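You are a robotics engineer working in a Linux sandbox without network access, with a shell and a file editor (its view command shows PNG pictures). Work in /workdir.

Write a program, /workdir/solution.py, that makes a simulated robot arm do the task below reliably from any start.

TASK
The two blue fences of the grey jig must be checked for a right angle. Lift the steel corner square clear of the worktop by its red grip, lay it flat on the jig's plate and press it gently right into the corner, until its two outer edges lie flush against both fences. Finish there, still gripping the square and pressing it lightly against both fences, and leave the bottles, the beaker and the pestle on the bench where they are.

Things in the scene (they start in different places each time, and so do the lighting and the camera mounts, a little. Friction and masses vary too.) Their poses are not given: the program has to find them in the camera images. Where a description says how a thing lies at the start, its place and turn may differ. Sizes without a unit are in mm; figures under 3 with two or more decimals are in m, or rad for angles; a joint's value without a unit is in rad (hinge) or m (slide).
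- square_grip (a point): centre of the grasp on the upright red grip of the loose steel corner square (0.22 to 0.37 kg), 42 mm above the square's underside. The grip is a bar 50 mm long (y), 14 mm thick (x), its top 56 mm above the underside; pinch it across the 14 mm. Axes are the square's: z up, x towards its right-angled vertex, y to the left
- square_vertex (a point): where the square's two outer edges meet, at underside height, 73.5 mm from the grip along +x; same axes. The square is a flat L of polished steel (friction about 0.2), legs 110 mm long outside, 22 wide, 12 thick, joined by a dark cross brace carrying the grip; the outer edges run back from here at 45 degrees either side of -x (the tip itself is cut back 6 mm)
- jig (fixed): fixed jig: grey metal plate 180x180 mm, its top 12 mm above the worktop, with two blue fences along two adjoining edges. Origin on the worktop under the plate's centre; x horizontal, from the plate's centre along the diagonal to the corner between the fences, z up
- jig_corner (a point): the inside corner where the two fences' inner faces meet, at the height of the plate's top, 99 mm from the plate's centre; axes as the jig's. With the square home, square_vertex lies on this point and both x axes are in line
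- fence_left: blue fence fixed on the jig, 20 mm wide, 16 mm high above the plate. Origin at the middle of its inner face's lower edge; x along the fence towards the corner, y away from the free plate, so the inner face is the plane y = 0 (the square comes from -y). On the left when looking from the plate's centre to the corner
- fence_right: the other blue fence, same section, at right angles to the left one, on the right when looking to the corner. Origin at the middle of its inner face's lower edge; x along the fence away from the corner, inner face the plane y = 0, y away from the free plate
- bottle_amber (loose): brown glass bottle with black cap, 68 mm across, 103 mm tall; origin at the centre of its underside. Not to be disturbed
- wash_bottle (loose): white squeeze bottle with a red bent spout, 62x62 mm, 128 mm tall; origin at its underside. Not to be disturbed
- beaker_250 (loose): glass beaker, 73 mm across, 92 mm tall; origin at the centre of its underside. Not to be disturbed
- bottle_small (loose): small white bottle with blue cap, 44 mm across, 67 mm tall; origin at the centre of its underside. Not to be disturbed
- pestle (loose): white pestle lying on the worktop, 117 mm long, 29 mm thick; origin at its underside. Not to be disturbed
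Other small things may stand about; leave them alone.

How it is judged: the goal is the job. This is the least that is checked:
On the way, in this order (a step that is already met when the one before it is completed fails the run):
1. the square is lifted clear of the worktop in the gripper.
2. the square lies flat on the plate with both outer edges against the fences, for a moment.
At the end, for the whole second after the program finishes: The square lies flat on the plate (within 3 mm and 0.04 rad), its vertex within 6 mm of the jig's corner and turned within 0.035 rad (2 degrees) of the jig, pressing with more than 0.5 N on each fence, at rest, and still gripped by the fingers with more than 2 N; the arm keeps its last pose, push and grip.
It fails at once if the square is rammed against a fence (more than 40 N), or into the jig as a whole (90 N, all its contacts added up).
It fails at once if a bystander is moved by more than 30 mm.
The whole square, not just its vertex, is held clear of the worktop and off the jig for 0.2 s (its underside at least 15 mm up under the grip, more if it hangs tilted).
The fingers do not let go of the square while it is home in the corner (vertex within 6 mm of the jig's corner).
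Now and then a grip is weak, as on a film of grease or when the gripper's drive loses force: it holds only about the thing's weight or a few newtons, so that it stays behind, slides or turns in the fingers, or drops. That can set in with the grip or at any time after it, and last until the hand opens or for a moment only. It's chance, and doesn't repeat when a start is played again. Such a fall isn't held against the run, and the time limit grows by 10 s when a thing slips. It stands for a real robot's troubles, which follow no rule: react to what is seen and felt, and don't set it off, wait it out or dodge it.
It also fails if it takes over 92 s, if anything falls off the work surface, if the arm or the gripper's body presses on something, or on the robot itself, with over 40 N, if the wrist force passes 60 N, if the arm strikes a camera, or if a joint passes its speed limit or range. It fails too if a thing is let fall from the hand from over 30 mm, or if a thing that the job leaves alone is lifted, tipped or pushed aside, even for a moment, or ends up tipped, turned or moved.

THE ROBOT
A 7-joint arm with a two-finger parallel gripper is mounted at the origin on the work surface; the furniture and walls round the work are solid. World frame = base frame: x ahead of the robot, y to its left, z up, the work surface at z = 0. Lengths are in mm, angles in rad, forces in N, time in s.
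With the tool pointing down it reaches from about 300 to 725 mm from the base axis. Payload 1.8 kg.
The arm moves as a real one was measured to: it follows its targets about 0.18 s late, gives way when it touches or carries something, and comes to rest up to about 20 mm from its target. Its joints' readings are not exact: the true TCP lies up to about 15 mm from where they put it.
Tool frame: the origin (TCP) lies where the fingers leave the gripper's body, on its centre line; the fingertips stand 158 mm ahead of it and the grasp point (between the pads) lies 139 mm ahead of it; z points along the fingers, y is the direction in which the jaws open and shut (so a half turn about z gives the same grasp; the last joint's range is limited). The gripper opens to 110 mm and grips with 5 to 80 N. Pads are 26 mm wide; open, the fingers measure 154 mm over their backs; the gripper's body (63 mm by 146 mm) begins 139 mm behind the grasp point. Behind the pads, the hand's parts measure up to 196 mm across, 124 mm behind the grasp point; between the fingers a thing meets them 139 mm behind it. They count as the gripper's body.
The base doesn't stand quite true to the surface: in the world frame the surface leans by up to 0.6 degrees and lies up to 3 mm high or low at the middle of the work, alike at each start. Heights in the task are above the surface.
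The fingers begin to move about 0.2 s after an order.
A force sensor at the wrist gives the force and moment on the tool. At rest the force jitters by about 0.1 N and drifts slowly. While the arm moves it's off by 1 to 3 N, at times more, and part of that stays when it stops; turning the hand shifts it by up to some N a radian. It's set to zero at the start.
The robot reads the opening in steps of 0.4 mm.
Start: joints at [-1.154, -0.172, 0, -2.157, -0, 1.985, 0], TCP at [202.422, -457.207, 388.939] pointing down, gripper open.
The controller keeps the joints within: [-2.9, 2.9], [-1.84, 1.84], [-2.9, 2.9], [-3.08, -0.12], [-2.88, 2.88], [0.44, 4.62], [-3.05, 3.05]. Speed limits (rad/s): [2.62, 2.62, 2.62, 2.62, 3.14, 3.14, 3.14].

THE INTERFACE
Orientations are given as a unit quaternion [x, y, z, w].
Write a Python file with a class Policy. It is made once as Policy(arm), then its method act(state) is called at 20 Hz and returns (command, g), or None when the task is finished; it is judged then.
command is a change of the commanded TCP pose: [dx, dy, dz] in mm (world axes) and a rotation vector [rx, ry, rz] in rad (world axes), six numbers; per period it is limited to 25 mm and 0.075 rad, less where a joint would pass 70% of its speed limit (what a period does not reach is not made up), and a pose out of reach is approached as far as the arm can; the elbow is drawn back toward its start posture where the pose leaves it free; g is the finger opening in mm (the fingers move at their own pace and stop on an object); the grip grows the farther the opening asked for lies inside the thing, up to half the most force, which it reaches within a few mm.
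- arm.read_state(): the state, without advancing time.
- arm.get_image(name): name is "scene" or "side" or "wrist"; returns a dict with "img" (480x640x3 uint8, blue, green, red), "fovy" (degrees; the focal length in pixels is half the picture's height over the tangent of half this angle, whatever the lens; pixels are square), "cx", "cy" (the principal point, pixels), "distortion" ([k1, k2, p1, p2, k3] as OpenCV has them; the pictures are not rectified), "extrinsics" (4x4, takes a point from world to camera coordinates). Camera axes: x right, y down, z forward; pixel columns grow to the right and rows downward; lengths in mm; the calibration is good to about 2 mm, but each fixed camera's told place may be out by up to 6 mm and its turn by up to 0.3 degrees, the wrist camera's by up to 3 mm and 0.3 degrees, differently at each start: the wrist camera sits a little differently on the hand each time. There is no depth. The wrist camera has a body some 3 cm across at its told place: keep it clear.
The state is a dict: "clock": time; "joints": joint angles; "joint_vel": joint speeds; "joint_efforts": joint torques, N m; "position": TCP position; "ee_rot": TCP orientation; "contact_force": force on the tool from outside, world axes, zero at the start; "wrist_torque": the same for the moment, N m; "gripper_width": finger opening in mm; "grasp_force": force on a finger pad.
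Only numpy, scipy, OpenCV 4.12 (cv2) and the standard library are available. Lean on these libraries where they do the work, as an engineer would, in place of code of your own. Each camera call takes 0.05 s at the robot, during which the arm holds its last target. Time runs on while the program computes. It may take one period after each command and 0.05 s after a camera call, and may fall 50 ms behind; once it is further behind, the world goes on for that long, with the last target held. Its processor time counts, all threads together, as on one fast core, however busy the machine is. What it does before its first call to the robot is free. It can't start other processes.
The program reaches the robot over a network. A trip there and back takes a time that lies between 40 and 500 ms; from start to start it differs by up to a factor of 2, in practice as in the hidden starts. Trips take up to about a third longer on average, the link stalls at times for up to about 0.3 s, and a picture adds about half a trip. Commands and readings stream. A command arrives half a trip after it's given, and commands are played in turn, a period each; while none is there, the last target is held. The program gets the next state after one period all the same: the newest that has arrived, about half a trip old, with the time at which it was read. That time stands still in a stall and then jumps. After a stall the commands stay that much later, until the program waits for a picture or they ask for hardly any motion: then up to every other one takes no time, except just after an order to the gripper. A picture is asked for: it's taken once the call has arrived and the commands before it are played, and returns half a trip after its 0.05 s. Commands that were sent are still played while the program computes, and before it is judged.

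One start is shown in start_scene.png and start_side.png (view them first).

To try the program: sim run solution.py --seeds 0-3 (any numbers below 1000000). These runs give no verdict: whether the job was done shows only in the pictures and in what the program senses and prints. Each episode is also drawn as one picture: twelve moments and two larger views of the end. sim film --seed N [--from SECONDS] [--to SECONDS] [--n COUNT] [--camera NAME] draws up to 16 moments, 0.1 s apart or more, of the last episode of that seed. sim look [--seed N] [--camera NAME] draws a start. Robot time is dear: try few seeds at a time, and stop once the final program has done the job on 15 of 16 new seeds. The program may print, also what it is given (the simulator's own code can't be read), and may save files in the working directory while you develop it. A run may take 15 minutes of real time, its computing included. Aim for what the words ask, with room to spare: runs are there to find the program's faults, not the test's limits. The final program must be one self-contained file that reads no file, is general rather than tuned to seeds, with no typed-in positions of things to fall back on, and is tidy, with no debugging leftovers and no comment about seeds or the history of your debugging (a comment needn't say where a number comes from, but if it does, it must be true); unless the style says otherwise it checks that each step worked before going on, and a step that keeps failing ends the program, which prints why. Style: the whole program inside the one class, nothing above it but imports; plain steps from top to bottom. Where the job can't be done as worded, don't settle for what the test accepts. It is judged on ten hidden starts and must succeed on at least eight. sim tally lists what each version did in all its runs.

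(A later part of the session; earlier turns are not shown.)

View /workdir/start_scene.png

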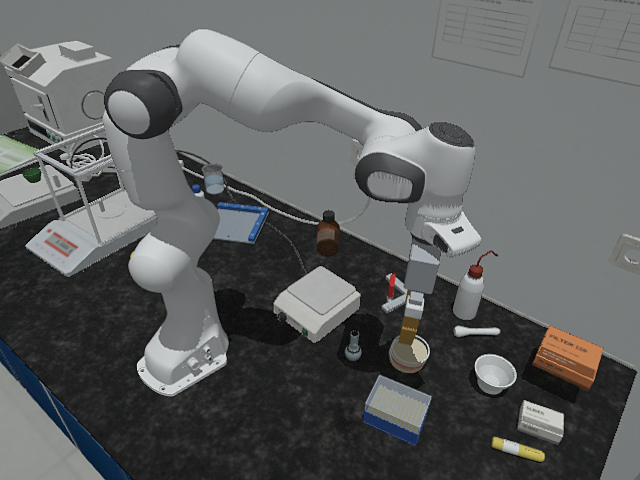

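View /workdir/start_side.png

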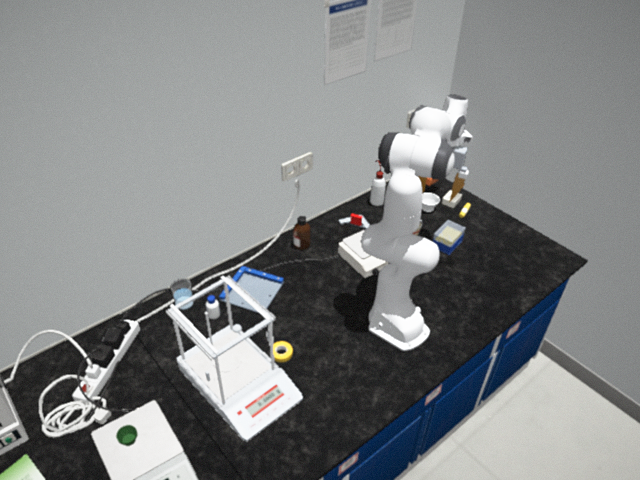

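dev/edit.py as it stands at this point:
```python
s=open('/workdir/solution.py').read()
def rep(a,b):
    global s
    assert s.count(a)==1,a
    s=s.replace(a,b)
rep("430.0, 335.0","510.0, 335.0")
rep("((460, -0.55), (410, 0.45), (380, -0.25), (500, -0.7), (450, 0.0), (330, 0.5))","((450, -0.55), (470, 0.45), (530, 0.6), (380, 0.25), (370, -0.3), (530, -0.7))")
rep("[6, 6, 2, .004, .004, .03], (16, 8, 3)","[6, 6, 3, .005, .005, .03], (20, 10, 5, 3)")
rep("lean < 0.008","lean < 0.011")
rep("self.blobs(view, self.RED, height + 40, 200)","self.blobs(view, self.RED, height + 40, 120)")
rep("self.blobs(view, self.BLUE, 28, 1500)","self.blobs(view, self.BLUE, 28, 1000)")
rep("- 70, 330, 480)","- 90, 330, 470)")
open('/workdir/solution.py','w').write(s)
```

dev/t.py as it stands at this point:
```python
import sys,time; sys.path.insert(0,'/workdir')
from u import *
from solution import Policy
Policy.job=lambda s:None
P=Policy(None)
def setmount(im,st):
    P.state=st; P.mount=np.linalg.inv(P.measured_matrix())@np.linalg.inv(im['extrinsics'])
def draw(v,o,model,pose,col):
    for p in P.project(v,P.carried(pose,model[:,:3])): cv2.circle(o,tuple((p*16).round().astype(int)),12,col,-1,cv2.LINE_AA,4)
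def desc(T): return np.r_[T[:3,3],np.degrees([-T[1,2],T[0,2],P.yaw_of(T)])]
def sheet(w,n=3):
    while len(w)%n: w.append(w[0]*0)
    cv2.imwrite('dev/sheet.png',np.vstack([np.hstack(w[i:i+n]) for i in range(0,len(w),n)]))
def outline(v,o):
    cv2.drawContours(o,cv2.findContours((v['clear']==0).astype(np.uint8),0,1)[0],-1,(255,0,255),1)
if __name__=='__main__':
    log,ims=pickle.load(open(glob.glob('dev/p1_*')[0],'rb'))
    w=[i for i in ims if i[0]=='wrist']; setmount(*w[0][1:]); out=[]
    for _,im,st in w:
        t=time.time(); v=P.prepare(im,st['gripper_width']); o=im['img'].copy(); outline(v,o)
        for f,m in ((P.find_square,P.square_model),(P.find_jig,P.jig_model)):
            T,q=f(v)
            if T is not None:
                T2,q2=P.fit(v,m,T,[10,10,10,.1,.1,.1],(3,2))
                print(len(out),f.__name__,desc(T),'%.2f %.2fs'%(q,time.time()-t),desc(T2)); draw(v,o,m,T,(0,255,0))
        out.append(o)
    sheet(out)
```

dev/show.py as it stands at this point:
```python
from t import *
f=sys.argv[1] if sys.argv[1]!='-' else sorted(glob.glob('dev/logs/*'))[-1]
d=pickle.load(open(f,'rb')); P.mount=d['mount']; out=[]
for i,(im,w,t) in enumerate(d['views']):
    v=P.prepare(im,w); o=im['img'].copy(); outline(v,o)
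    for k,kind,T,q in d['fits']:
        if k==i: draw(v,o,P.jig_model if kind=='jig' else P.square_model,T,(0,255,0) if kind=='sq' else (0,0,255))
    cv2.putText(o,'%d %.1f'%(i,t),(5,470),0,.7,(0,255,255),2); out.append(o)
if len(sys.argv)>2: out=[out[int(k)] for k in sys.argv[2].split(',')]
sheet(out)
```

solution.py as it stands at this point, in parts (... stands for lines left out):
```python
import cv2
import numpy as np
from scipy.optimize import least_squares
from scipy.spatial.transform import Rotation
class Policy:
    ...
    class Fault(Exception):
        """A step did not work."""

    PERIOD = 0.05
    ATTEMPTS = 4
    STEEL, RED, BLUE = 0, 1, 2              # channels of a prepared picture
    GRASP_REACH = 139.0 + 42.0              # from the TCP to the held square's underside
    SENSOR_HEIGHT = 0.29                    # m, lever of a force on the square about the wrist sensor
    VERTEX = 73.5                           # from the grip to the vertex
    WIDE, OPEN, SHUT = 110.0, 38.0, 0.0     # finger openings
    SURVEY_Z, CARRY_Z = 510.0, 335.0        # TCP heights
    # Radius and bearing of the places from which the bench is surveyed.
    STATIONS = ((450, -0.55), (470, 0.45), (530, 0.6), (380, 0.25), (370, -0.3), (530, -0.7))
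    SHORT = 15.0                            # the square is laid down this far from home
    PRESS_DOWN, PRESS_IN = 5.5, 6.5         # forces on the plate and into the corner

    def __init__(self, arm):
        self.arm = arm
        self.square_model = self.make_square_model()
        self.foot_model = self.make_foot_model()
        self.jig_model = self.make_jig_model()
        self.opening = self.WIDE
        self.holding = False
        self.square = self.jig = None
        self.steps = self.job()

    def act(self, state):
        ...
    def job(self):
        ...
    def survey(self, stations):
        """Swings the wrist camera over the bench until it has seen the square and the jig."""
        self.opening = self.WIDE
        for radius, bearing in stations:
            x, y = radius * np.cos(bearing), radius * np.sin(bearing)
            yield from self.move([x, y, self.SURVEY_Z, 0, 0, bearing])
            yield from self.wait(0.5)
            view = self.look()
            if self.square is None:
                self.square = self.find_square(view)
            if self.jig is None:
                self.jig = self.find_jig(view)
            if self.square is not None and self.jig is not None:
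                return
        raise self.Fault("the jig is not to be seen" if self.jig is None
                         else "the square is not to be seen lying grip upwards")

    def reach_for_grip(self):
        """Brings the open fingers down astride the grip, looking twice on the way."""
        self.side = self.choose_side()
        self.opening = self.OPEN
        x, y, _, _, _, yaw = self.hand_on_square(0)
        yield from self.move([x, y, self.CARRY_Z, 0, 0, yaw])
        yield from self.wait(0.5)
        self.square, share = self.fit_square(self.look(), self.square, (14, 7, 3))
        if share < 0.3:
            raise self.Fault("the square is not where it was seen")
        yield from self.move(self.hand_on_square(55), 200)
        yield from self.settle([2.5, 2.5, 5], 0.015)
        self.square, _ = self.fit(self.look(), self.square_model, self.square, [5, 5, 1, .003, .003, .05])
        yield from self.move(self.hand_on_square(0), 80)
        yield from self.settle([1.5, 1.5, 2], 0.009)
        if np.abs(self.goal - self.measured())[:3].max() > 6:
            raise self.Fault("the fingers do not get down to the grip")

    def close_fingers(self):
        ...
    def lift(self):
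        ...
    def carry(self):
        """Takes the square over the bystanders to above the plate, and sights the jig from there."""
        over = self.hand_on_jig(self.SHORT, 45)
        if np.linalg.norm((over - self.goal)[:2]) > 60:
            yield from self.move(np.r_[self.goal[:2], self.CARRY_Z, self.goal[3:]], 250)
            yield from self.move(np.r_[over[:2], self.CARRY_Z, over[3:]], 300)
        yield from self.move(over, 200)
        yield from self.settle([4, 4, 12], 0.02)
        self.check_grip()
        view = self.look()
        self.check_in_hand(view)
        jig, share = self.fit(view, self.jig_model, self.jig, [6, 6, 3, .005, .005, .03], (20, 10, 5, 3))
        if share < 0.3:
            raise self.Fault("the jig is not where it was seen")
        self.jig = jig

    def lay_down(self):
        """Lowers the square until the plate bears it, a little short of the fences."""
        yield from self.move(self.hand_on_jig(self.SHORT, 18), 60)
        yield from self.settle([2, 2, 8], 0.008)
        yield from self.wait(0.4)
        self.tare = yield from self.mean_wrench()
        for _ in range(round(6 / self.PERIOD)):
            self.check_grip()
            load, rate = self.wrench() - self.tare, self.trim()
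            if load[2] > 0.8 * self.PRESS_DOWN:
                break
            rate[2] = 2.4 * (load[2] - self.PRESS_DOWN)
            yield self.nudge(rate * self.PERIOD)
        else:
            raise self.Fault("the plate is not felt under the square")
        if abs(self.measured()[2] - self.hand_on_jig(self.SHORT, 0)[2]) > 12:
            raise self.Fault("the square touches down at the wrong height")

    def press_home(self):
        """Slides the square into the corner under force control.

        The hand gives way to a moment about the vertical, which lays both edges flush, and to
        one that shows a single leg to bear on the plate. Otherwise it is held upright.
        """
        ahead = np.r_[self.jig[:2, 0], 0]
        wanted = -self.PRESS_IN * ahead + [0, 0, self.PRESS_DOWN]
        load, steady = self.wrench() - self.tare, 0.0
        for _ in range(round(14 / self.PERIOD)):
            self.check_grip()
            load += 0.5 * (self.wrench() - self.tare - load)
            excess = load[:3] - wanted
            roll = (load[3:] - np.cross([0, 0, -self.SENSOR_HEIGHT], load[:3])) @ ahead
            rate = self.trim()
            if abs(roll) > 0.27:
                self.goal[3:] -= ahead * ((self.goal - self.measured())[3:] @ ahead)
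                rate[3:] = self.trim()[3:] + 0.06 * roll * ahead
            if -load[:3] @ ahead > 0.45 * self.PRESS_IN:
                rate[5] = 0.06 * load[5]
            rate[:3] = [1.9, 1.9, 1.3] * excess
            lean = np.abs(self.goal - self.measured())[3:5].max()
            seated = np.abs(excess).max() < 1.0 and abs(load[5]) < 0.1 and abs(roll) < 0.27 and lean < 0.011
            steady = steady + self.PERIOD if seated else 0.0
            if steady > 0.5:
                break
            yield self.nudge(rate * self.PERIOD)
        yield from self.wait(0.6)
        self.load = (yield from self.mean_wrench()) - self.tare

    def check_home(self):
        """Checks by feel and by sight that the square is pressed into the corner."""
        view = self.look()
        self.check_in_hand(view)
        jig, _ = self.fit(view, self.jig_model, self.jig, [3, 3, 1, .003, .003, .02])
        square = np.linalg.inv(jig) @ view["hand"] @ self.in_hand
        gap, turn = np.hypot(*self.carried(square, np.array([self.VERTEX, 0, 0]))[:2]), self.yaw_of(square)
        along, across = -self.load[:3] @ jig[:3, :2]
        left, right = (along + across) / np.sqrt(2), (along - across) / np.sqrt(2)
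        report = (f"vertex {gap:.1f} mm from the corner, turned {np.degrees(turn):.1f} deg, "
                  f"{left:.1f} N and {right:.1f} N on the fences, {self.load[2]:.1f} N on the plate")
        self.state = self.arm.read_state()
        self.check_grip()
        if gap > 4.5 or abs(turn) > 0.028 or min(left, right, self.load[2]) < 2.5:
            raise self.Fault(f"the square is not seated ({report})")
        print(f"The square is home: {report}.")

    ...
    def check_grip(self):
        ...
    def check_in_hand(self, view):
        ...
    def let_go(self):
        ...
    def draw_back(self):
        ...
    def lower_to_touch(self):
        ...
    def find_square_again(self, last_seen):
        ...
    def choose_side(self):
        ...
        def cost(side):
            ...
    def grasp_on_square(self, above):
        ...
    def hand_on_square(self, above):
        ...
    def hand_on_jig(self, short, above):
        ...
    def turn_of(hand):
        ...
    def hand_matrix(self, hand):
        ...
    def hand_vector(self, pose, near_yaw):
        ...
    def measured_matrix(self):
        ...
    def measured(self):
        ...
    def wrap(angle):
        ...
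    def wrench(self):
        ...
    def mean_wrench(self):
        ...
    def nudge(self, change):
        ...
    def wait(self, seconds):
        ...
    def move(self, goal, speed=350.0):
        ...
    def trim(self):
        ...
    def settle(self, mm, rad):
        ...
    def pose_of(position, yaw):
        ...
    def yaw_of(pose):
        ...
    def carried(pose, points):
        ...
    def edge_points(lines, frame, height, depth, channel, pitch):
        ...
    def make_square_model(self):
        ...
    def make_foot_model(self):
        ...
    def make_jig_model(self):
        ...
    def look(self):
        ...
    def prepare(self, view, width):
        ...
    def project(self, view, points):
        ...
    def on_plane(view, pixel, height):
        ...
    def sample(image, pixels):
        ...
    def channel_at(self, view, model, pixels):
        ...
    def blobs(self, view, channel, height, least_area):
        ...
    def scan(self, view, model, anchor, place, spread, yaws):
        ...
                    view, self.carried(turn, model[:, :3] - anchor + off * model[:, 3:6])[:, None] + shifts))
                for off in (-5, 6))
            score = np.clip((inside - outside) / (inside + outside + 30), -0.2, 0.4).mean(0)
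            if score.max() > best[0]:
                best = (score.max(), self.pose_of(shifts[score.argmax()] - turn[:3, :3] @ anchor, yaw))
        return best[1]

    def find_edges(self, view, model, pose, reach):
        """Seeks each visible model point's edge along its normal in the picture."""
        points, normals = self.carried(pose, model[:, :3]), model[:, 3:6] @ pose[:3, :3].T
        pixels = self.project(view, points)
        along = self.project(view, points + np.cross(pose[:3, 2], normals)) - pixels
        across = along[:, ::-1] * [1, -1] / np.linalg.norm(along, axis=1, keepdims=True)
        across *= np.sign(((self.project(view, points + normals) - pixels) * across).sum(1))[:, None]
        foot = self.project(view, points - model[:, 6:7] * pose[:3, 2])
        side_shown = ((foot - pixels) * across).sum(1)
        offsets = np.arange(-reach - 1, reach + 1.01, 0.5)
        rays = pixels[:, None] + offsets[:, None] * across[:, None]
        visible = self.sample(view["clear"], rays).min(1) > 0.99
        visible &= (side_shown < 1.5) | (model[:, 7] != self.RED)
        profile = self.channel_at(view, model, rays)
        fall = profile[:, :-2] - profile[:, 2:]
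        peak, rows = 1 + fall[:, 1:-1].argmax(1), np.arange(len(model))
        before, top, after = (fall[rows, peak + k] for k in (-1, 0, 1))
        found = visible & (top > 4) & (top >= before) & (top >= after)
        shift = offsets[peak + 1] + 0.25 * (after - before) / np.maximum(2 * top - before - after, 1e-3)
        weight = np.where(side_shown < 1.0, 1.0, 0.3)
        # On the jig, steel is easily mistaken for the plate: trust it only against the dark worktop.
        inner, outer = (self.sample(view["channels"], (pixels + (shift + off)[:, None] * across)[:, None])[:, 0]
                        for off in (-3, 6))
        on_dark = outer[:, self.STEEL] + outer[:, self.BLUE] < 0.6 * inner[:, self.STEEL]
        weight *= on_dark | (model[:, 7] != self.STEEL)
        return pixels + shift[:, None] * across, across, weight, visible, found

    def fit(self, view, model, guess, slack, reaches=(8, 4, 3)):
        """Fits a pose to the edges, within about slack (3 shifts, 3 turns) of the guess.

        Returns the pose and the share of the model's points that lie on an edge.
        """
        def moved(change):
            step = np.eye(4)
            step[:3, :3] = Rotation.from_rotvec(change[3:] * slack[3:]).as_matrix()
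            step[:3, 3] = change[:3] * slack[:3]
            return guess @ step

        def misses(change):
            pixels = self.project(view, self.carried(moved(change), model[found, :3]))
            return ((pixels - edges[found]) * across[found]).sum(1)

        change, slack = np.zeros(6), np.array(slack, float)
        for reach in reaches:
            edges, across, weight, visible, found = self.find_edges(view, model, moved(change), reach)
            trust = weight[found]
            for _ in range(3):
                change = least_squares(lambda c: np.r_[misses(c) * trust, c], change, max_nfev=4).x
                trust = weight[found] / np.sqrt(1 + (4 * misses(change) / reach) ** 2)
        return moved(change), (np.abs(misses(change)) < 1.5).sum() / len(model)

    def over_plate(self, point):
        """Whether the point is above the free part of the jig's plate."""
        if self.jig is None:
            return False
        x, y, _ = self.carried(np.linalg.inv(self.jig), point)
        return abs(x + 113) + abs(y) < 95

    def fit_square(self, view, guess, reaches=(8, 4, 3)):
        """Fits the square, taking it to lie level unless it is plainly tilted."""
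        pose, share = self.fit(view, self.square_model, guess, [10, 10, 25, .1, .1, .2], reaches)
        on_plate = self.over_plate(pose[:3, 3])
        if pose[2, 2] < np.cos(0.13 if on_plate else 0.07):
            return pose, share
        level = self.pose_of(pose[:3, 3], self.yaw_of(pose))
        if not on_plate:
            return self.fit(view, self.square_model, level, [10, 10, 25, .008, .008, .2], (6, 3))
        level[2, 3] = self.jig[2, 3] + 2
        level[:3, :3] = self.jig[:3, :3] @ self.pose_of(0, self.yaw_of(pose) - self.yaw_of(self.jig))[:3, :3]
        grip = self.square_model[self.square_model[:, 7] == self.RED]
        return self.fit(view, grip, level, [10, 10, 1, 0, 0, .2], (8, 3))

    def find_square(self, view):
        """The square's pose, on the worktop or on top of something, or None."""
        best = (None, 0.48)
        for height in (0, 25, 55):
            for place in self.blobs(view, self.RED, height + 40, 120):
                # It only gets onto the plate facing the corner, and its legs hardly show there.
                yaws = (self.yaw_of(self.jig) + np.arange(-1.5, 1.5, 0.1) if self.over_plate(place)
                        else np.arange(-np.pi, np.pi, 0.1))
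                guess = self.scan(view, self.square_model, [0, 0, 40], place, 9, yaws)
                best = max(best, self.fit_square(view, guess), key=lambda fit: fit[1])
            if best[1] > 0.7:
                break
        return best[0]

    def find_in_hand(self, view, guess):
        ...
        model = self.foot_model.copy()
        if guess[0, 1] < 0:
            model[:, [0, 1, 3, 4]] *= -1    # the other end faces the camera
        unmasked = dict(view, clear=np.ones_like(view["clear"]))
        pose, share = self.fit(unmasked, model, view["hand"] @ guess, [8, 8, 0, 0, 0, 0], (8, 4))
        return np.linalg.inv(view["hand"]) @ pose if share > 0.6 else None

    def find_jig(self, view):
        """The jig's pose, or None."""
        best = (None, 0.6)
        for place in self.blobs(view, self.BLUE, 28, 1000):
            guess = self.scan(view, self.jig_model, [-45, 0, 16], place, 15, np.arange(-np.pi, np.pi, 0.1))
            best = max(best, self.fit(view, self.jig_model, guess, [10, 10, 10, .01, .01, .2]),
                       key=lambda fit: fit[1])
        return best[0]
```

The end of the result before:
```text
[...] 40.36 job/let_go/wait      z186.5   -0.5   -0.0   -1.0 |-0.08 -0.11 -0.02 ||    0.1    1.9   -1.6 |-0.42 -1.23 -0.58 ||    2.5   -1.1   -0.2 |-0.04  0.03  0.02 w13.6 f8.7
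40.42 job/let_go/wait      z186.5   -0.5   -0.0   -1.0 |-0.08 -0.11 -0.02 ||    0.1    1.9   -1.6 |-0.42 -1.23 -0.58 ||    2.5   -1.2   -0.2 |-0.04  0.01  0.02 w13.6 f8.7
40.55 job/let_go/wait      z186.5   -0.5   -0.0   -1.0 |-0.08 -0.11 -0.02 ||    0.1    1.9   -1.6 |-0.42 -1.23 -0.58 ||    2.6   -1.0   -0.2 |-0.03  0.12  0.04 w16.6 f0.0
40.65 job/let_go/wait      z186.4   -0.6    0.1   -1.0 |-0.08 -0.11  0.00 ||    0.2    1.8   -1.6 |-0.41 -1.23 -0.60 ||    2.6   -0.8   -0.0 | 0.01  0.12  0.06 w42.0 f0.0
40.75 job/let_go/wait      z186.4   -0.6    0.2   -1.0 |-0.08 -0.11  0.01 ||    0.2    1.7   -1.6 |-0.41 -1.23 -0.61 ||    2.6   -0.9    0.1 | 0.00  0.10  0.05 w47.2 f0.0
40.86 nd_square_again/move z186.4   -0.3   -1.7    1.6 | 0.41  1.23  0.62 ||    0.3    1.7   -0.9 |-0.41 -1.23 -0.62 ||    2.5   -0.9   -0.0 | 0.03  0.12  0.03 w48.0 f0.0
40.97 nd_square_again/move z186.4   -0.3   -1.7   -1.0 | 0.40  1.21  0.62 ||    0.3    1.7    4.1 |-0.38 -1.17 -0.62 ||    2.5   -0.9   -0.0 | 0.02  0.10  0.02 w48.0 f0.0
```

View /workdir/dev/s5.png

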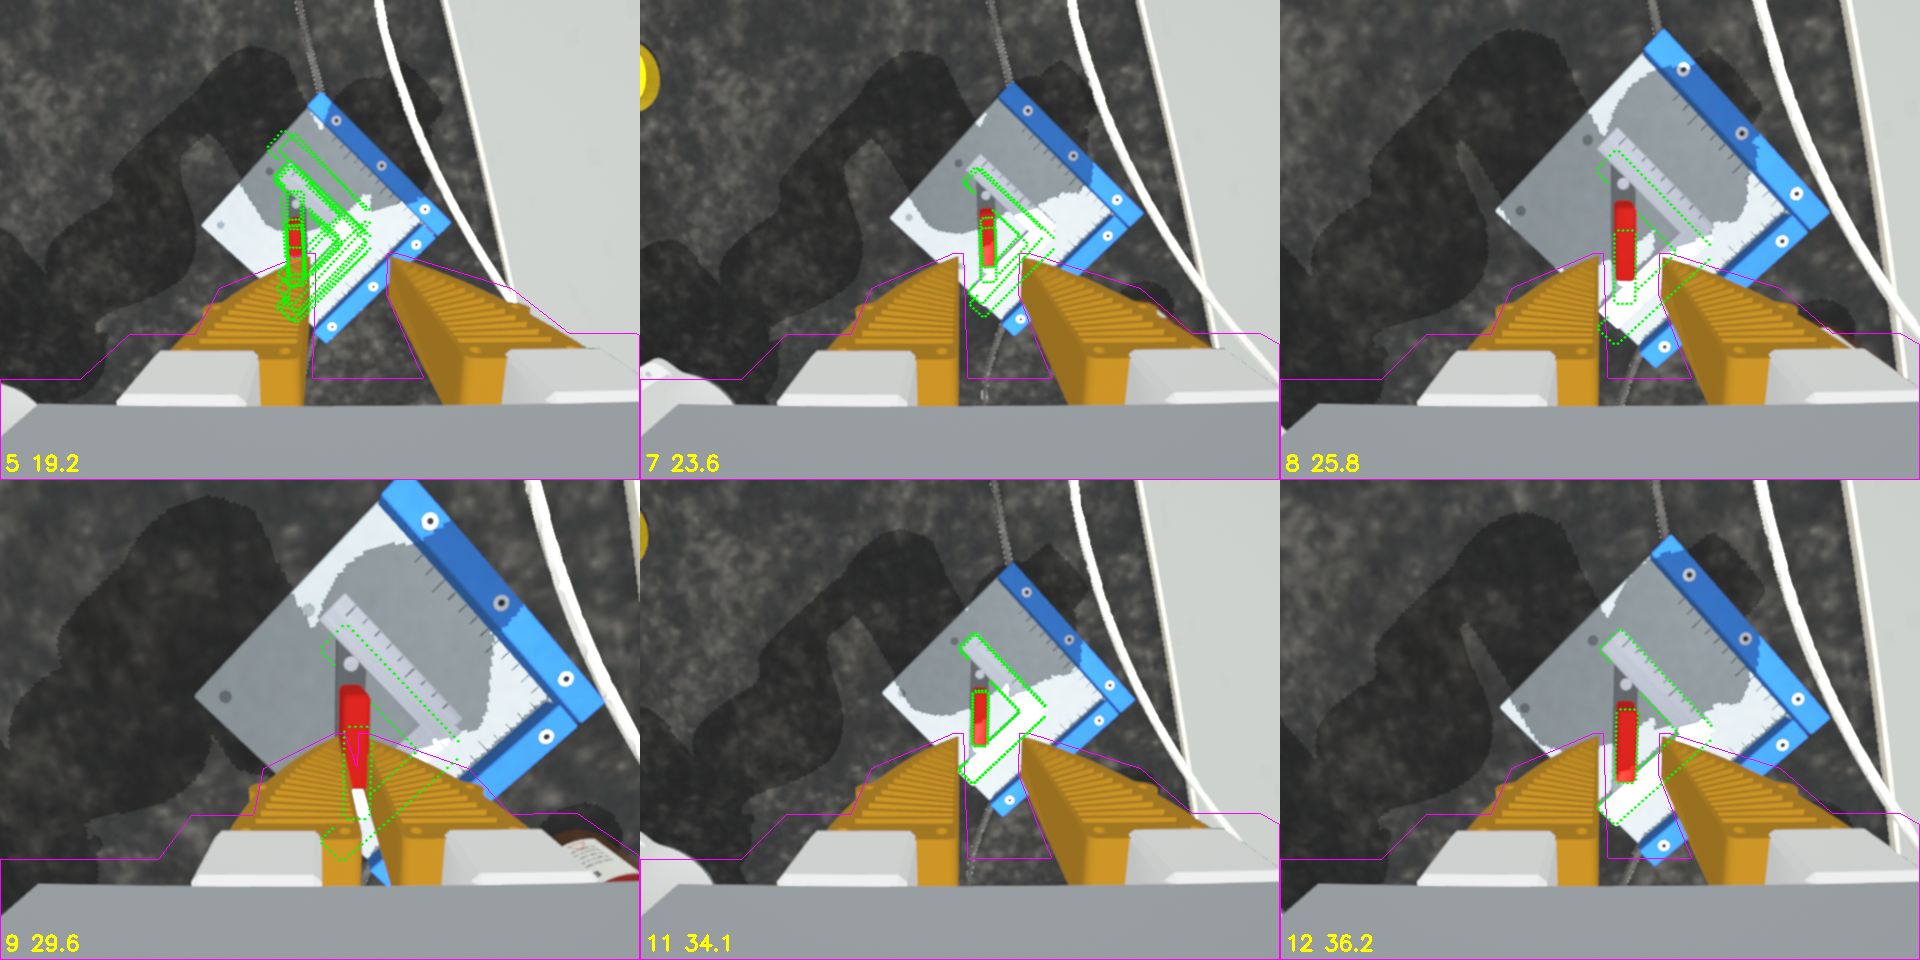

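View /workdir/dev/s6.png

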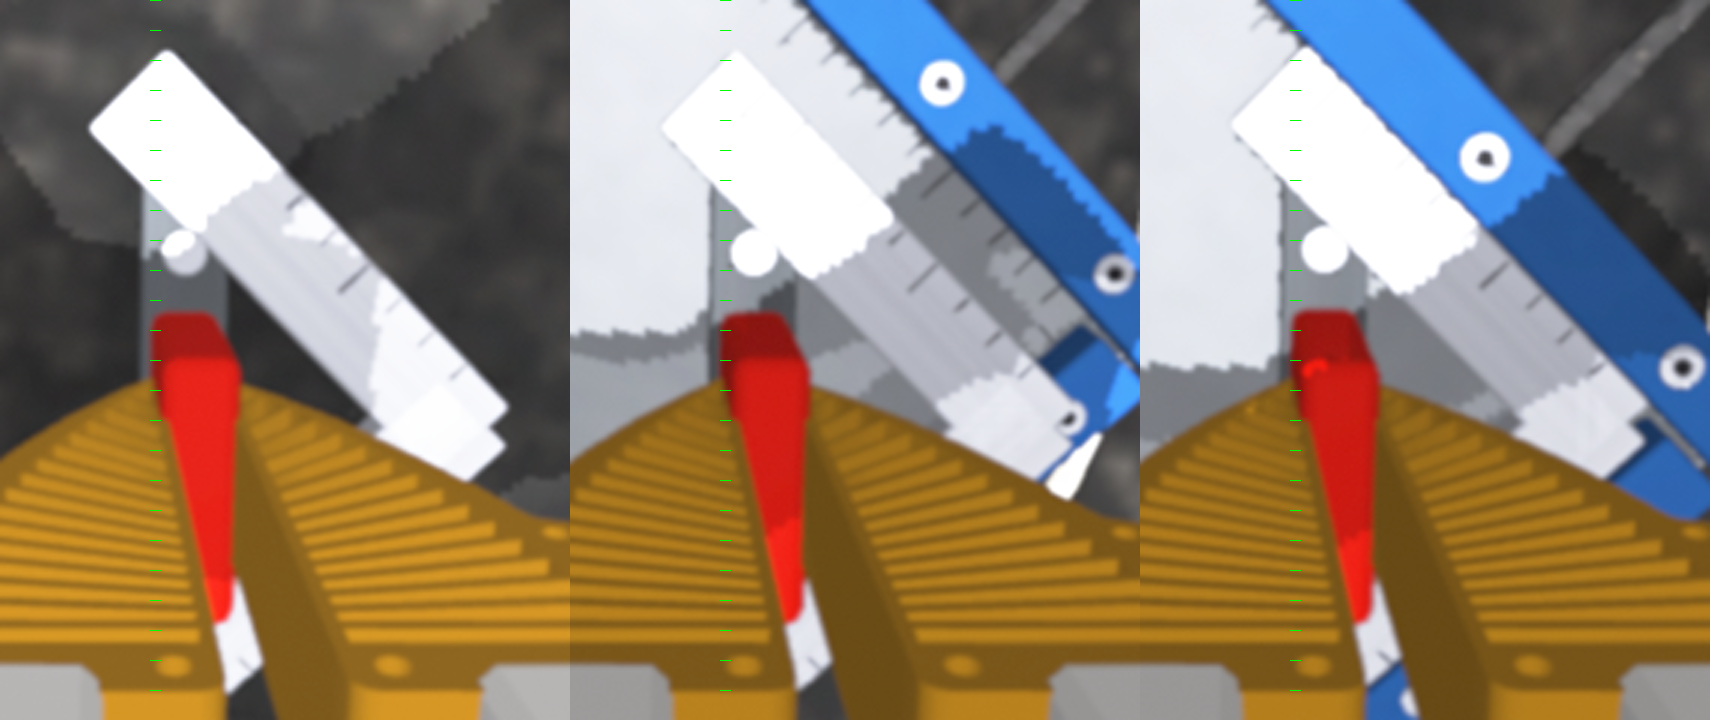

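```bash
cd /workdir; cat > dev/edit.py <<'E'
s=open('/workdir/solution.py').read()
def rep(a,b):
    global s
    assert s.count(a)==1,a
    s=s.replace(a,b)
def between(a,b,new):
    global s
    i=s.index(a); j=s.index(b,i); s=s[:i]+new+s[j:]
rep("    SENSOR_HEIGHT = 0.29                    # m, lever of a force on the square about the wrist sensor\n",
    "    SENSOR_REACH = 360.0                    # from the wrist sensor to the held square's underside\n")
rep("    VERTEX = 73.5                           # from the grip to the vertex\n",
    "    VERTEX = 73.5                           # from the grip to the vertex\n    MIDDLE = 20.0                           # from the grip to the middle of the square's footprint\n")
rep("5.5, 6.5 ","8.0, 7.0 ")
rep("        self.square = self.jig = None\n","        self.square = self.jig = None\n        self.jig_share = 0.55\n")
between("            if self.jig is None:\n                self.jig = self.find_jig","    def reach_for_grip",'''            if self.jig_share < 0.8:
                self.jig, self.jig_share = max((self.jig, self.jig_share), self.find_jig(view),
                                               key=lambda fit: fit[1])
            if self.square is not None and self.jig_share >= 0.8:
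                return
        if self.jig is None:
            raise self.Fault("the jig is not to be seen")
        if self.square is None:
            raise self.Fault("the square is not to be seen lying grip upwards")

''')
between("        self.square, share = self.fit_square(self.look(), self.square, (14","        yield from self.move(self.hand_on_square(55)",'''        seen = self.find_square(self.look())
        if seen is None or np.linalg.norm((seen - self.square)[:2, 3]) > 35 or seen[:3, 0] @ self.square[:3, 0] < 0.9:
            raise self.Fault("the square is not where it was seen")
        self.square = seen
''')
rep("self.hand_on_jig(self.SHORT, 45)","self.hand_on_jig(self.SHORT, 58)")
rep("""        jig, share = self.fit(view, self.jig_model, self.jig, [6, 6, 3, .005, .005, .03], (20, 10, 5, 3))
        if share < 0.3:""","""        guess = self.scan(view, self.jig_model, [0, 0, 0], self.jig[:3, 3], 18,
                          self.yaw_of(self.jig) + np.array([-0.03, 0, 0.03]))
        guess[:3, :3] = self.jig[:3, :3]
        jig, share = self.fit(view, self.jig_model, guess, [6, 6, 4, .005, .005, .03], (12, 6, 3))
        if share < 0.35:""")
between("    def lay_down","    def check_home",'''    def lay_down(self):
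        """Lowers the square until it lies flat on the plate, a little short of the fences."""
        yield from self.move(self.hand_on_jig(self.SHORT, 18), 80)
        yield from self.settle([2, 2, 8], 0.008)
        yield from self.wait(0.4)
        self.tare = yield from self.mean_wrench()
        if not (yield from self.feel(0.0, 9.0)):
            raise self.Fault("the square does not come to lie flat on the plate")
        if abs(self.measured()[2] - self.hand_on_jig(self.SHORT, 0)[2]) > 12:
            raise self.Fault("the square touches down at the wrong height")

    def press_home(self):
        """Slides the square into the corner and comes to rest pressing it there."""
        yield from self.feel(self.PRESS_IN, 11.0)
        yield from self.wait(0.6)
        self.load = (yield from self.mean_wrench()) - self.tare

    def feel(self, push, seconds):
        """Presses the square onto the plate and pushes it ahead; returns whether that has settled.

        The hand leans, within a leash, until the plate bears the middle of the square, and it
        turns with the fences' moment, which lays both edges flush.
        """
        ahead = np.r_[self.jig[:2, 0], 0]
        wanted = -push * ahead + [0, 0, self.PRESS_DOWN]
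        load, steady = self.wrench() - self.tare, 0.0
        for _ in range(round(seconds / self.PERIOD)):
            self.check_grip()
            load += 0.5 * (self.wrench() - self.tare - load)
            excess, moment = load[:3] - wanted, self.moment_on_square(load)
            rate = self.trim()
            rate[2] = 1.6 * excess[2]
            if load[2] > 0.4 * self.PRESS_DOWN:
                lean = (self.goal - self.measured())[3:5]
                rate[3:5] = 0.1 * moment[:2] + 3 * (lean - np.clip(lean, -0.014, 0.014))
            settled = abs(excess[2]) < 1.5 and np.hypot(*moment[:2]) < 0.2
            if push:
                rate[:2] = 1.9 * excess[:2]
                if -load[:3] @ ahead > 0.5 * push:
                    rate[5] = 0.06 * moment[2]
                settled = settled and np.hypot(*excess[:2]) < 1.0 and abs(moment[2]) < 0.1
            steady = steady + self.PERIOD if settled else 0.0
            if steady > 0.4:
                return True
            yield self.nudge(rate * self.PERIOD)
        return False

    def moment_on_square(self, load):
        """The load's moment (N m) about the middle of the square's underside."""
        lever = self.SENSOR_REACH * self.measured_matrix()[:3, 2] + self.MIDDLE * self.jig[:3, 0]
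        return load[3:] - np.cross(lever / 1000, load[:3])

''')
rep("""        report = (f"vertex""","""        off_middle = 1000 * np.hypot(*self.moment_on_square(self.load)[:2]) / max(self.load[2], 0.1)
        report = (f"vertex""")
rep("""{self.load[2]:.1f} N on the plate")""",""""
                  f"{self.load[2]:.1f} N on the plate, borne {off_middle:.0f} mm from the middle")""")
rep("min(left, right, self.load[2]) < 2.5:","min(left, right, self.load[2]) < 3 or off_middle > 45:")
between("    def find_edges","    def over_plate",'''    def find_edges(self, view, model, pose, reach):
        """Seeks each model point's edge along its normal in the picture.

        Returns, for those found: the point, the edge's pixel, its normal and a weight.
        """
        points, channel = model[:, :3].copy(), model[:, 7]
        feet = points - np.outer(model[:, 6], [0, 0, 1])
        pixels, foot_pixels, ahead, outside = (
            self.project(view, self.carried(pose, p))
            for p in (points, feet, points + np.cross([0, 0, 1], model[:, 3:6]), points + model[:, 3:6]))
        across = (ahead - pixels)[:, ::-1] * [1, -1] / np.linalg.norm(ahead - pixels, axis=1, keepdims=True)
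        across *= np.sign(((outside - pixels) * across).sum(1))[:, None]
        side_shown = ((foot_pixels - pixels) * across).sum(1) > 1
        # Where a side of the grip shows, the red ends at the foot of that side.
        by_foot = side_shown & (channel == self.RED)
        points[by_foot], pixels[by_foot] = feet[by_foot], foot_pixels[by_foot]

        offsets = np.arange(-reach - 1, reach + 1.01, 0.5)
        rays = pixels[:, None] + offsets[:, None] * across[:, None]
        profile = self.channel_at(view, model, rays)
        profile[by_foot] = np.minimum(profile[by_foot], 70)
        fall = (profile[:, :-2] - profile[:, 2:]) * (self.sample(view["clear"], rays[:, 1:-1]) > 0.99)
        peak, rows = 1 + fall[:, 1:-1].argmax(1), np.arange(len(model))
        before, top, after = (fall[rows, peak + k] for k in (-1, 0, 1))
        shift = offsets[peak + 1] + 0.25 * (after - before) / np.maximum(2 * top - before - after, 1e-3)
        found = (top > 4) & (top >= before) & (top >= after) & (before > 0) & (after > 0)
        found &= self.sample(view["clear"], pixels[:, None])[:, 0] > 0.99
        edges = pixels + np.where(found, shift, 0)[:, None] * across

        # On the jig, steel is easily mistaken for the plate: trust it only against the dark worktop.
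        inner, outer = (self.sample(view["channels"], (edges + off * across)[:, None])[:, 0] for off in (-3, 6))
        on_dark = outer[:, self.STEEL] + outer[:, self.BLUE] < 0.6 * inner[:, self.STEEL]
        weight = np.where(side_shown, 0.3, 1.0) * (on_dark | (channel != self.STEEL))
        return points[found], edges[found], across[found], weight[found]

    def fit(self, view, model, guess, slack, reaches=(8, 4, 3)):
        """Fits a pose to the edges, within about slack (3 shifts, 3 turns) of the guess.

        Returns the pose and the share of the model's points that lie on an edge.
        """
        def moved(change):
            step = np.eye(4)
            step[:3, :3] = Rotation.from_rotvec(change[3:] * slack[3:]).as_matrix()
            step[:3, 3] = change[:3] * slack[:3]
            return guess @ step

        def misses(change):
            return ((self.project(view, self.carried(moved(change), points)) - edges) * across).sum(1)

        change, slack = np.zeros(6), np.array(slack, float)
        for reach in reaches:
            points, edges, across, weight = self.find_edges(view, model, moved(change), reach)
            trust = weight
            for _ in range(3):
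                change = least_squares(lambda c: np.r_[misses(c) * trust, c], change, max_nfev=4).x
                trust = weight / np.sqrt(1 + (4 * misses(change) / reach) ** 2)
        return moved(change), (np.abs(misses(change)) < 1.5).sum() / len(model)

''')
rep("def fit_square(self, view, guess, reaches=(8, 4, 3)):","def fit_square(self, view, guess):")
rep("[10, 10, 25, .1, .1, .2], reaches)","[10, 10, 25, .1, .1, .2])")
rep("[10, 10, 1, 0, 0, .2], (8, 3))","[10, 10, 1, 0, 0, .2], (12, 6, 3))")
rep("best = (None, 0.48)","best = (None, 0.55)")
s=s[:s.index("    def find_jig")]+'''    def find_jig(self, view):
        """The best fit of the jig to a blue patch: its pose and share."""
        fits = [(None, 0.0)]
        for place in self.blobs(view, self.BLUE, 28, 1000):
            guess = self.scan(view, self.jig_model, [-45, 0, 16], place, 15, np.arange(-np.pi, np.pi, 0.1))
            fits.append(self.fit(view, self.jig_model, guess, [10, 10, 10, .01, .01, .2]))
        return max(fits, key=lambda fit: fit[1])
'''
open('/workdir/solution.py','w').write(s)
E
python3 dev/edit.py
cat > dev/ev2.py <<'E'
from t import *
out=[]
for f in sorted(glob.glob('dev/logs/*'))[-12:]:
    d=pickle.load(open(f,'rb')); P.mount=d['mount']; P.jig=d['jig']; print(f)
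    for i,(im,w,t) in enumerate(d['views']):
        v=P.prepare(im,w)
        if w>16 and v['hand'][2,3]>280 and i!=1:
            t0=time.time(); T=P.find_square(v); dt=time.time()-t0
            print('   ',i,'z%d'%v['hand'][2,3],None if T is None else (desc(T),'%.2f'%P.fit(v,P.square_model,T,[0]*6,(3,))[1]),'%.2fs'%dt)
            if T is not None and P.over_plate(T[:3,3]):
                o=im['img'].copy(); draw(v,o,P.square_model,T,(0,255,0)); c=P.project(v,T[:3,3]); out.append(cv2.resize(cv2.getRectSubPix(o,(200,200),tuple(c)),None,fx=1.5,fy=1.5))
        j=[x for x in d['fits'] if x[0]==i and x[1]=='jig']
        if w<16 and j:
            J=[x for x in d['fits'] if x[1]=='jig' and x[3]>.55][0][2]
            g=P.scan(v,P.jig_model,[0,0,0],J[:3,3],18,P.yaw_of(J)+np.array([-.03,0,.03])); g[:3,:3]=J[:3,:3]
            T,q=P.fit(v,P.jig_model,g,[6,6,4,.005,.005,.03],(12,6,3)); print('   ',i,'jig',desc(J),desc(T),'%.2f'%q)
sheet(out,6)
E
python3 dev/ev2.py
```

View /workdir/dev/sheet.png

```text
dev/logs/1799217175039.pkl
    0 z389 (array([ 488.59, -207.3 ,    0.76,   -0.66,   -0.39,  101.56]), '0.99') 0.06s
    2 z332 (array([ 492.04, -206.85,    3.36,   -0.61,   -0.18,  101.7 ]), '1.00') 0.06s
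    6 jig [499.44 228.63   6.86  -0.02  -0.07 -19.21] [497.81 239.58   7.77  -0.14  -0.21 -18.84] 0.62
    7 jig [499.44 228.63   6.86  -0.02  -0.07 -19.21] [497.33 240.     7.85  -0.2   -0.23 -18.79] 0.63
dev/logs/1799217275261.pkl
    0 z425 (array([ 494.77, -405.  ,    8.83,   -0.65,   -0.52,  -37.69]), '0.93') 0.06s
    2 z331 (array([ 491.85, -403.21,    3.29,   -0.5 ,   -0.14,  -37.71]), '1.00') 0.11s
    6 z426 (array([466.77,  43.79,  14.59,  10.83,   7.77,  -9.3 ]), '0.96') 0.05s
    7 z338 (array([468.24,  47.11,  11.98,  10.88,   8.42,  -8.85]), '0.91') 0.05s
    12 z420 (array([445.56, 170.96,  11.13,  -0.19,  -0.41, -11.11]), '0.83') 0.05s
    13 z322 (array([443.37, 173.37,  11.12,  -0.19,  -0.41, -10.94]), '0.74') 0.05s
    15 z437 (array([445.45, 170.63,  11.27,  -0.19,  -0.41, -11.5 ]), '0.74') 0.05s
    16 z338 (array([443.55, 172.73,  11.16,  -0.19,  -0.41, -10.74]), '0.64') 0.15s
    17 z288 None 0.15s
dev/logs/1799217315862.pkl
    0 z425 (array([ 480.64, -276.31,    5.89,   -0.53,   -0.19,  123.25]), '1.00') 0.05s
    2 z332 (array([ 483.31, -274.56,    3.34,   -0.76,   -0.22,  123.38]), '1.00') 0.09s
    6 z425 (array([422.6 , 173.12,  13.71,  -0.19,  -0.19,  -1.93]), '0.85') 0.05s
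    7 z334 (array([422.9 , 173.63,  13.17,  -0.19,  -0.19,  -1.16]), '0.75') 0.05s
    11 z420 (array([423.05, 169.57,  13.51,  -0.19,  -0.19,  -2.  ]), '0.80') 0.05s
    12 z325 (array([421.07, 171.93,  13.4 ,  -0.19,  -0.19,  -2.09]), '0.68') 0.05s
    16 z421 (array([423.56, 168.8 ,  13.48,  -0.19,  -0.19,  -2.09]), '0.82') 0.05s
    17 z323 (array([421.67, 171.15,  13.4 ,  -0.19,  -0.19,  -2.35]), '0.68') 0.05s
dev/logs/1799217356310.pkl
    0 z425 (array([ 481.23, -269.76,    5.19,   -0.41,   -0.11, -160.25]), '1.00') 0.06s
    2 z332 (array([ 483.67, -267.25,    3.3 ,   -0.43,    0.12, -159.99]), '0.86') 0.06s
    7 z417 (array([379.53, 304.77,   8.58,  -0.35,  -0.21, -13.01]), '0.73') 0.05s
    8 z318 (array([377.24, 306.84,   8.54,  -0.35,  -0.21, -12.58]), '0.66') 0.05s
    9 z281 (array([376.96, 308.1 ,   8.61,  -0.35,  -0.21, -12.64]), '0.52') 0.05s
    10 z427 (array([376.15, 305.93,   8.62,  -0.35,  -0.21, -12.29]), '0.73') 0.05s
    11 z328 (array([373.63, 308.17,   8.58,  -0.35,  -0.21, -12.17]), '0.51') 0.05s
    15 z418 (array([374.66, 307.63,   8.63,  -0.35,  -0.21, -12.63]), '0.68') 0.05s
    16 z318 (array([372.39, 309.75,   8.61,  -0.35,  -0.21, -12.22]), '0.63') 0.05s
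dev/logs/1799217681751.pkl
    0 z425 (array([ 494.77, -405.  ,    8.83,   -0.65,   -0.52,  -37.69]), '0.93') 0.06s
    2 z330 (array([ 496.96, -401.01,    3.84,   -0.57,   -0.33,  -37.72]), '0.90') 0.06s
    6 jig [528.08 159.4    9.51  -0.14  -0.44 -10.53] [524.83 167.52   8.97  -0.16  -0.81 -10.21] 0.65
    7 jig [528.08 159.4    9.51  -0.14  -0.44 -10.53] [524.44 168.67   8.76  -0.13  -0.79 -10.12] 0.56
dev/logs/1799217709630.pkl
    0 z425 (array([ 480.64, -276.31,    5.89,   -0.53,   -0.19,  123.25]), '1.00') 0.06s
    2 z332 (array([ 483.78, -274.57,    3.9 ,   -0.71,   -0.2 ,  123.34]), '0.93') 0.06s
    6 jig [519.87 172.41  11.69  -0.15  -0.2   -6.29] [515.74 180.71  11.03  -0.28  -0.44  -5.68] 0.61
    7 jig [519.87 172.41  11.69  -0.15  -0.2   -6.29] [515.38 181.75  11.23  -0.35  -0.49  -5.62] 0.63
dev/logs/1799217736276.pkl
    0 z425 (array([ 481.23, -269.76,    5.19,   -0.41,   -0.11, -160.25]), '1.00') 0.05s
    2 z332 (array([ 483.51, -267.89,    4.26,    0.16,   -0.03, -160.18]), '0.86') 0.05s
    6 jig [458.71 288.29   6.51  -0.37  -0.15 -12.92] [457.13 295.36   9.56  -0.4   -0.62 -12.71] 0.63
    7 jig [458.71 288.29   6.51  -0.37  -0.15 -12.92] [456.74 295.9    9.35  -0.38  -0.54 -12.59] 0.57
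dev/logs/1799217753353.pkl
    0 z425 (array([ 432.4 , -350.13,    8.67,   -0.95,    0.12,  -82.12]), '0.99') 0.06s
    2 z429 (array([ 435.11, -343.71,   16.02,   -1.04,   -0.13,  -82.26]), '0.79') 0.06s
    3 z425 (array([ 431.56, -351.14,    6.63,   -0.66,   -0.11,  -82.1 ]), '1.00') 0.06s
    4 z428 (array([ 439.82, -336.4 ,   21.56,   -0.93,    0.15,  -82.07]), '0.58') 0.17s
    5 z431 None 0.02s
dev/logs/1799217837673.pkl
    0 z506 (array([ 449.24, -178.27,    1.7 ,   -0.01,   -0.  ,   21.43]), '0.97') 0.05s
    2 z332 (array([ 454.52, -167.4 ,    2.14,   -0.08,   -0.5 ,   21.86]), '0.80') 0.06s
    6 z333 None 0.02s
    7 z506 (array([423.88,  36.06,   7.96,  -0.  ,  -0.28,  28.32]), '0.96') 0.06s
    8 z333 (array([418.07,  37.6 ,  -0.12,   0.01,  -0.03,  28.73]), '0.90') 0.06s
    12 jig [457.93 295.66   4.3   -0.48  -0.03  11.96] [448.6  306.     8.79  -0.55  -0.35  12.8 ] 0.53
    13 jig [457.93 295.66   4.3   -0.48  -0.03  11.96] [448.08 306.61   8.62  -0.59  -0.39  12.8 ] 0.64
dev/logs/1799217885358.pkl
    0 z506 (array([ 430.74, -401.65,    8.94,   -0.67,    0.06, -118.26]), '0.98') 0.06s
    5 z332 (array([433.86, 115.88,  10.48,  -0.55,  -0.51, -15.62]), '0.74') 0.14s
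    6 z508 (array([435.14, 113.87,  10.37,  -0.55,  -0.51, -17.27]), '0.94') 0.05s
    7 z332 (array([433.13, 117.84,  10.32,  -0.55,  -0.51, -16.03]), '0.81') 0.10s
    10 z331 (array([431.94, 118.39,  10.27,  -0.55,  -0.51, -16.17]), '0.92') 0.05s
    11 z331 (array([431.84, 118.91,  10.44,  -0.55,  -0.51, -15.6 ]), '0.70') 0.10s
    13 z331 (array([431.16, 119.58,  10.24,  -0.55,  -0.51, -16.15]), '0.76') 0.05s
    14 z331 (array([431.13, 119.42,  10.24,  -0.55,  -0.51, -16.05]), '0.76') 0.05s
    18 jig [553.18  88.45   4.45  -0.51  -0.14 -16.54] [556.86  98.37   8.61  -0.56  -0.53 -16.23] 0.65
    19 jig [553.18  88.45   4.45  -0.51  -0.14 -16.54] [556.6   98.9    8.11  -0.54  -0.48 -16.13] 0.59
dev/logs/1799217933046.pkl
    0 z506 (array([ 457.23, -247.15,    4.51,   -0.31,   -0.01,  177.64]), '0.99') 0.05s
    5 jig [537.94  82.81   0.31  -0.47  -0.09 -22.18] [547.76  93.17   9.2   -0.64  -0.58 -21.85] 0.65
    6 z331 (array([460.28, 112.89,   2.29,  -0.47,  -0.09, -22.48]), '0.48') 0.05s
    7 z331 (array([460.19, 112.89,   2.29,  -0.47,  -0.09, -22.38]), '0.45') 0.05s
    11 jig [537.94  82.81   0.31  -0.47  -0.09 -22.18] [547.58  93.49   8.78  -0.61  -0.52 -21.86] 0.61
    12 z330 (array([458.42, 114.75,   2.28,  -0.47,  -0.09, -21.83]), '0.48') 0.05s
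    13 z331 (array([458.2 , 114.69,   2.28,  -0.47,  -0.09, -21.87]), '0.44') 0.05s
    17 jig [537.94  82.81   0.31  -0.47  -0.09 -22.18] [547.6   93.53   8.68  -0.6   -0.51 -21.84] 0.59
    18 z331 (array([458.06, 113.65,   2.29,  -0.47,  -0.09, -22.  ]), '0.49') 0.05s
    19 z331 (array([458.07, 113.62,   2.29,  -0.47,  -0.09, -21.77]), '0.47') 0.05s
    23 jig [537.94  82.81   0.31  -0.47  -0.09 -22.18] [547.62  93.41   8.81  -0.62  -0.53 -21.87] 0.59
dev/logs/1799217970256.pkl
    0 z506 (array([ 430.87, -352.28,   10.74,   -0.72,   -0.03,  -82.27]), '1.00') 0.05s
    2 z332 (array([ 433.22, -349.44,    4.19,   -0.96,    0.17,  -82.01]), '0.97') 0.09s
    7 jig [577.76 384.15   6.84  -0.15  -0.05  12.49] [574.   392.85  10.1   -0.04  -0.53  12.74] 0.65
    8 jig [577.76 384.15   6.84  -0.15  -0.05  12.49] [573.46 393.14   9.21  -0.2   -0.24  12.73] 0.57
```

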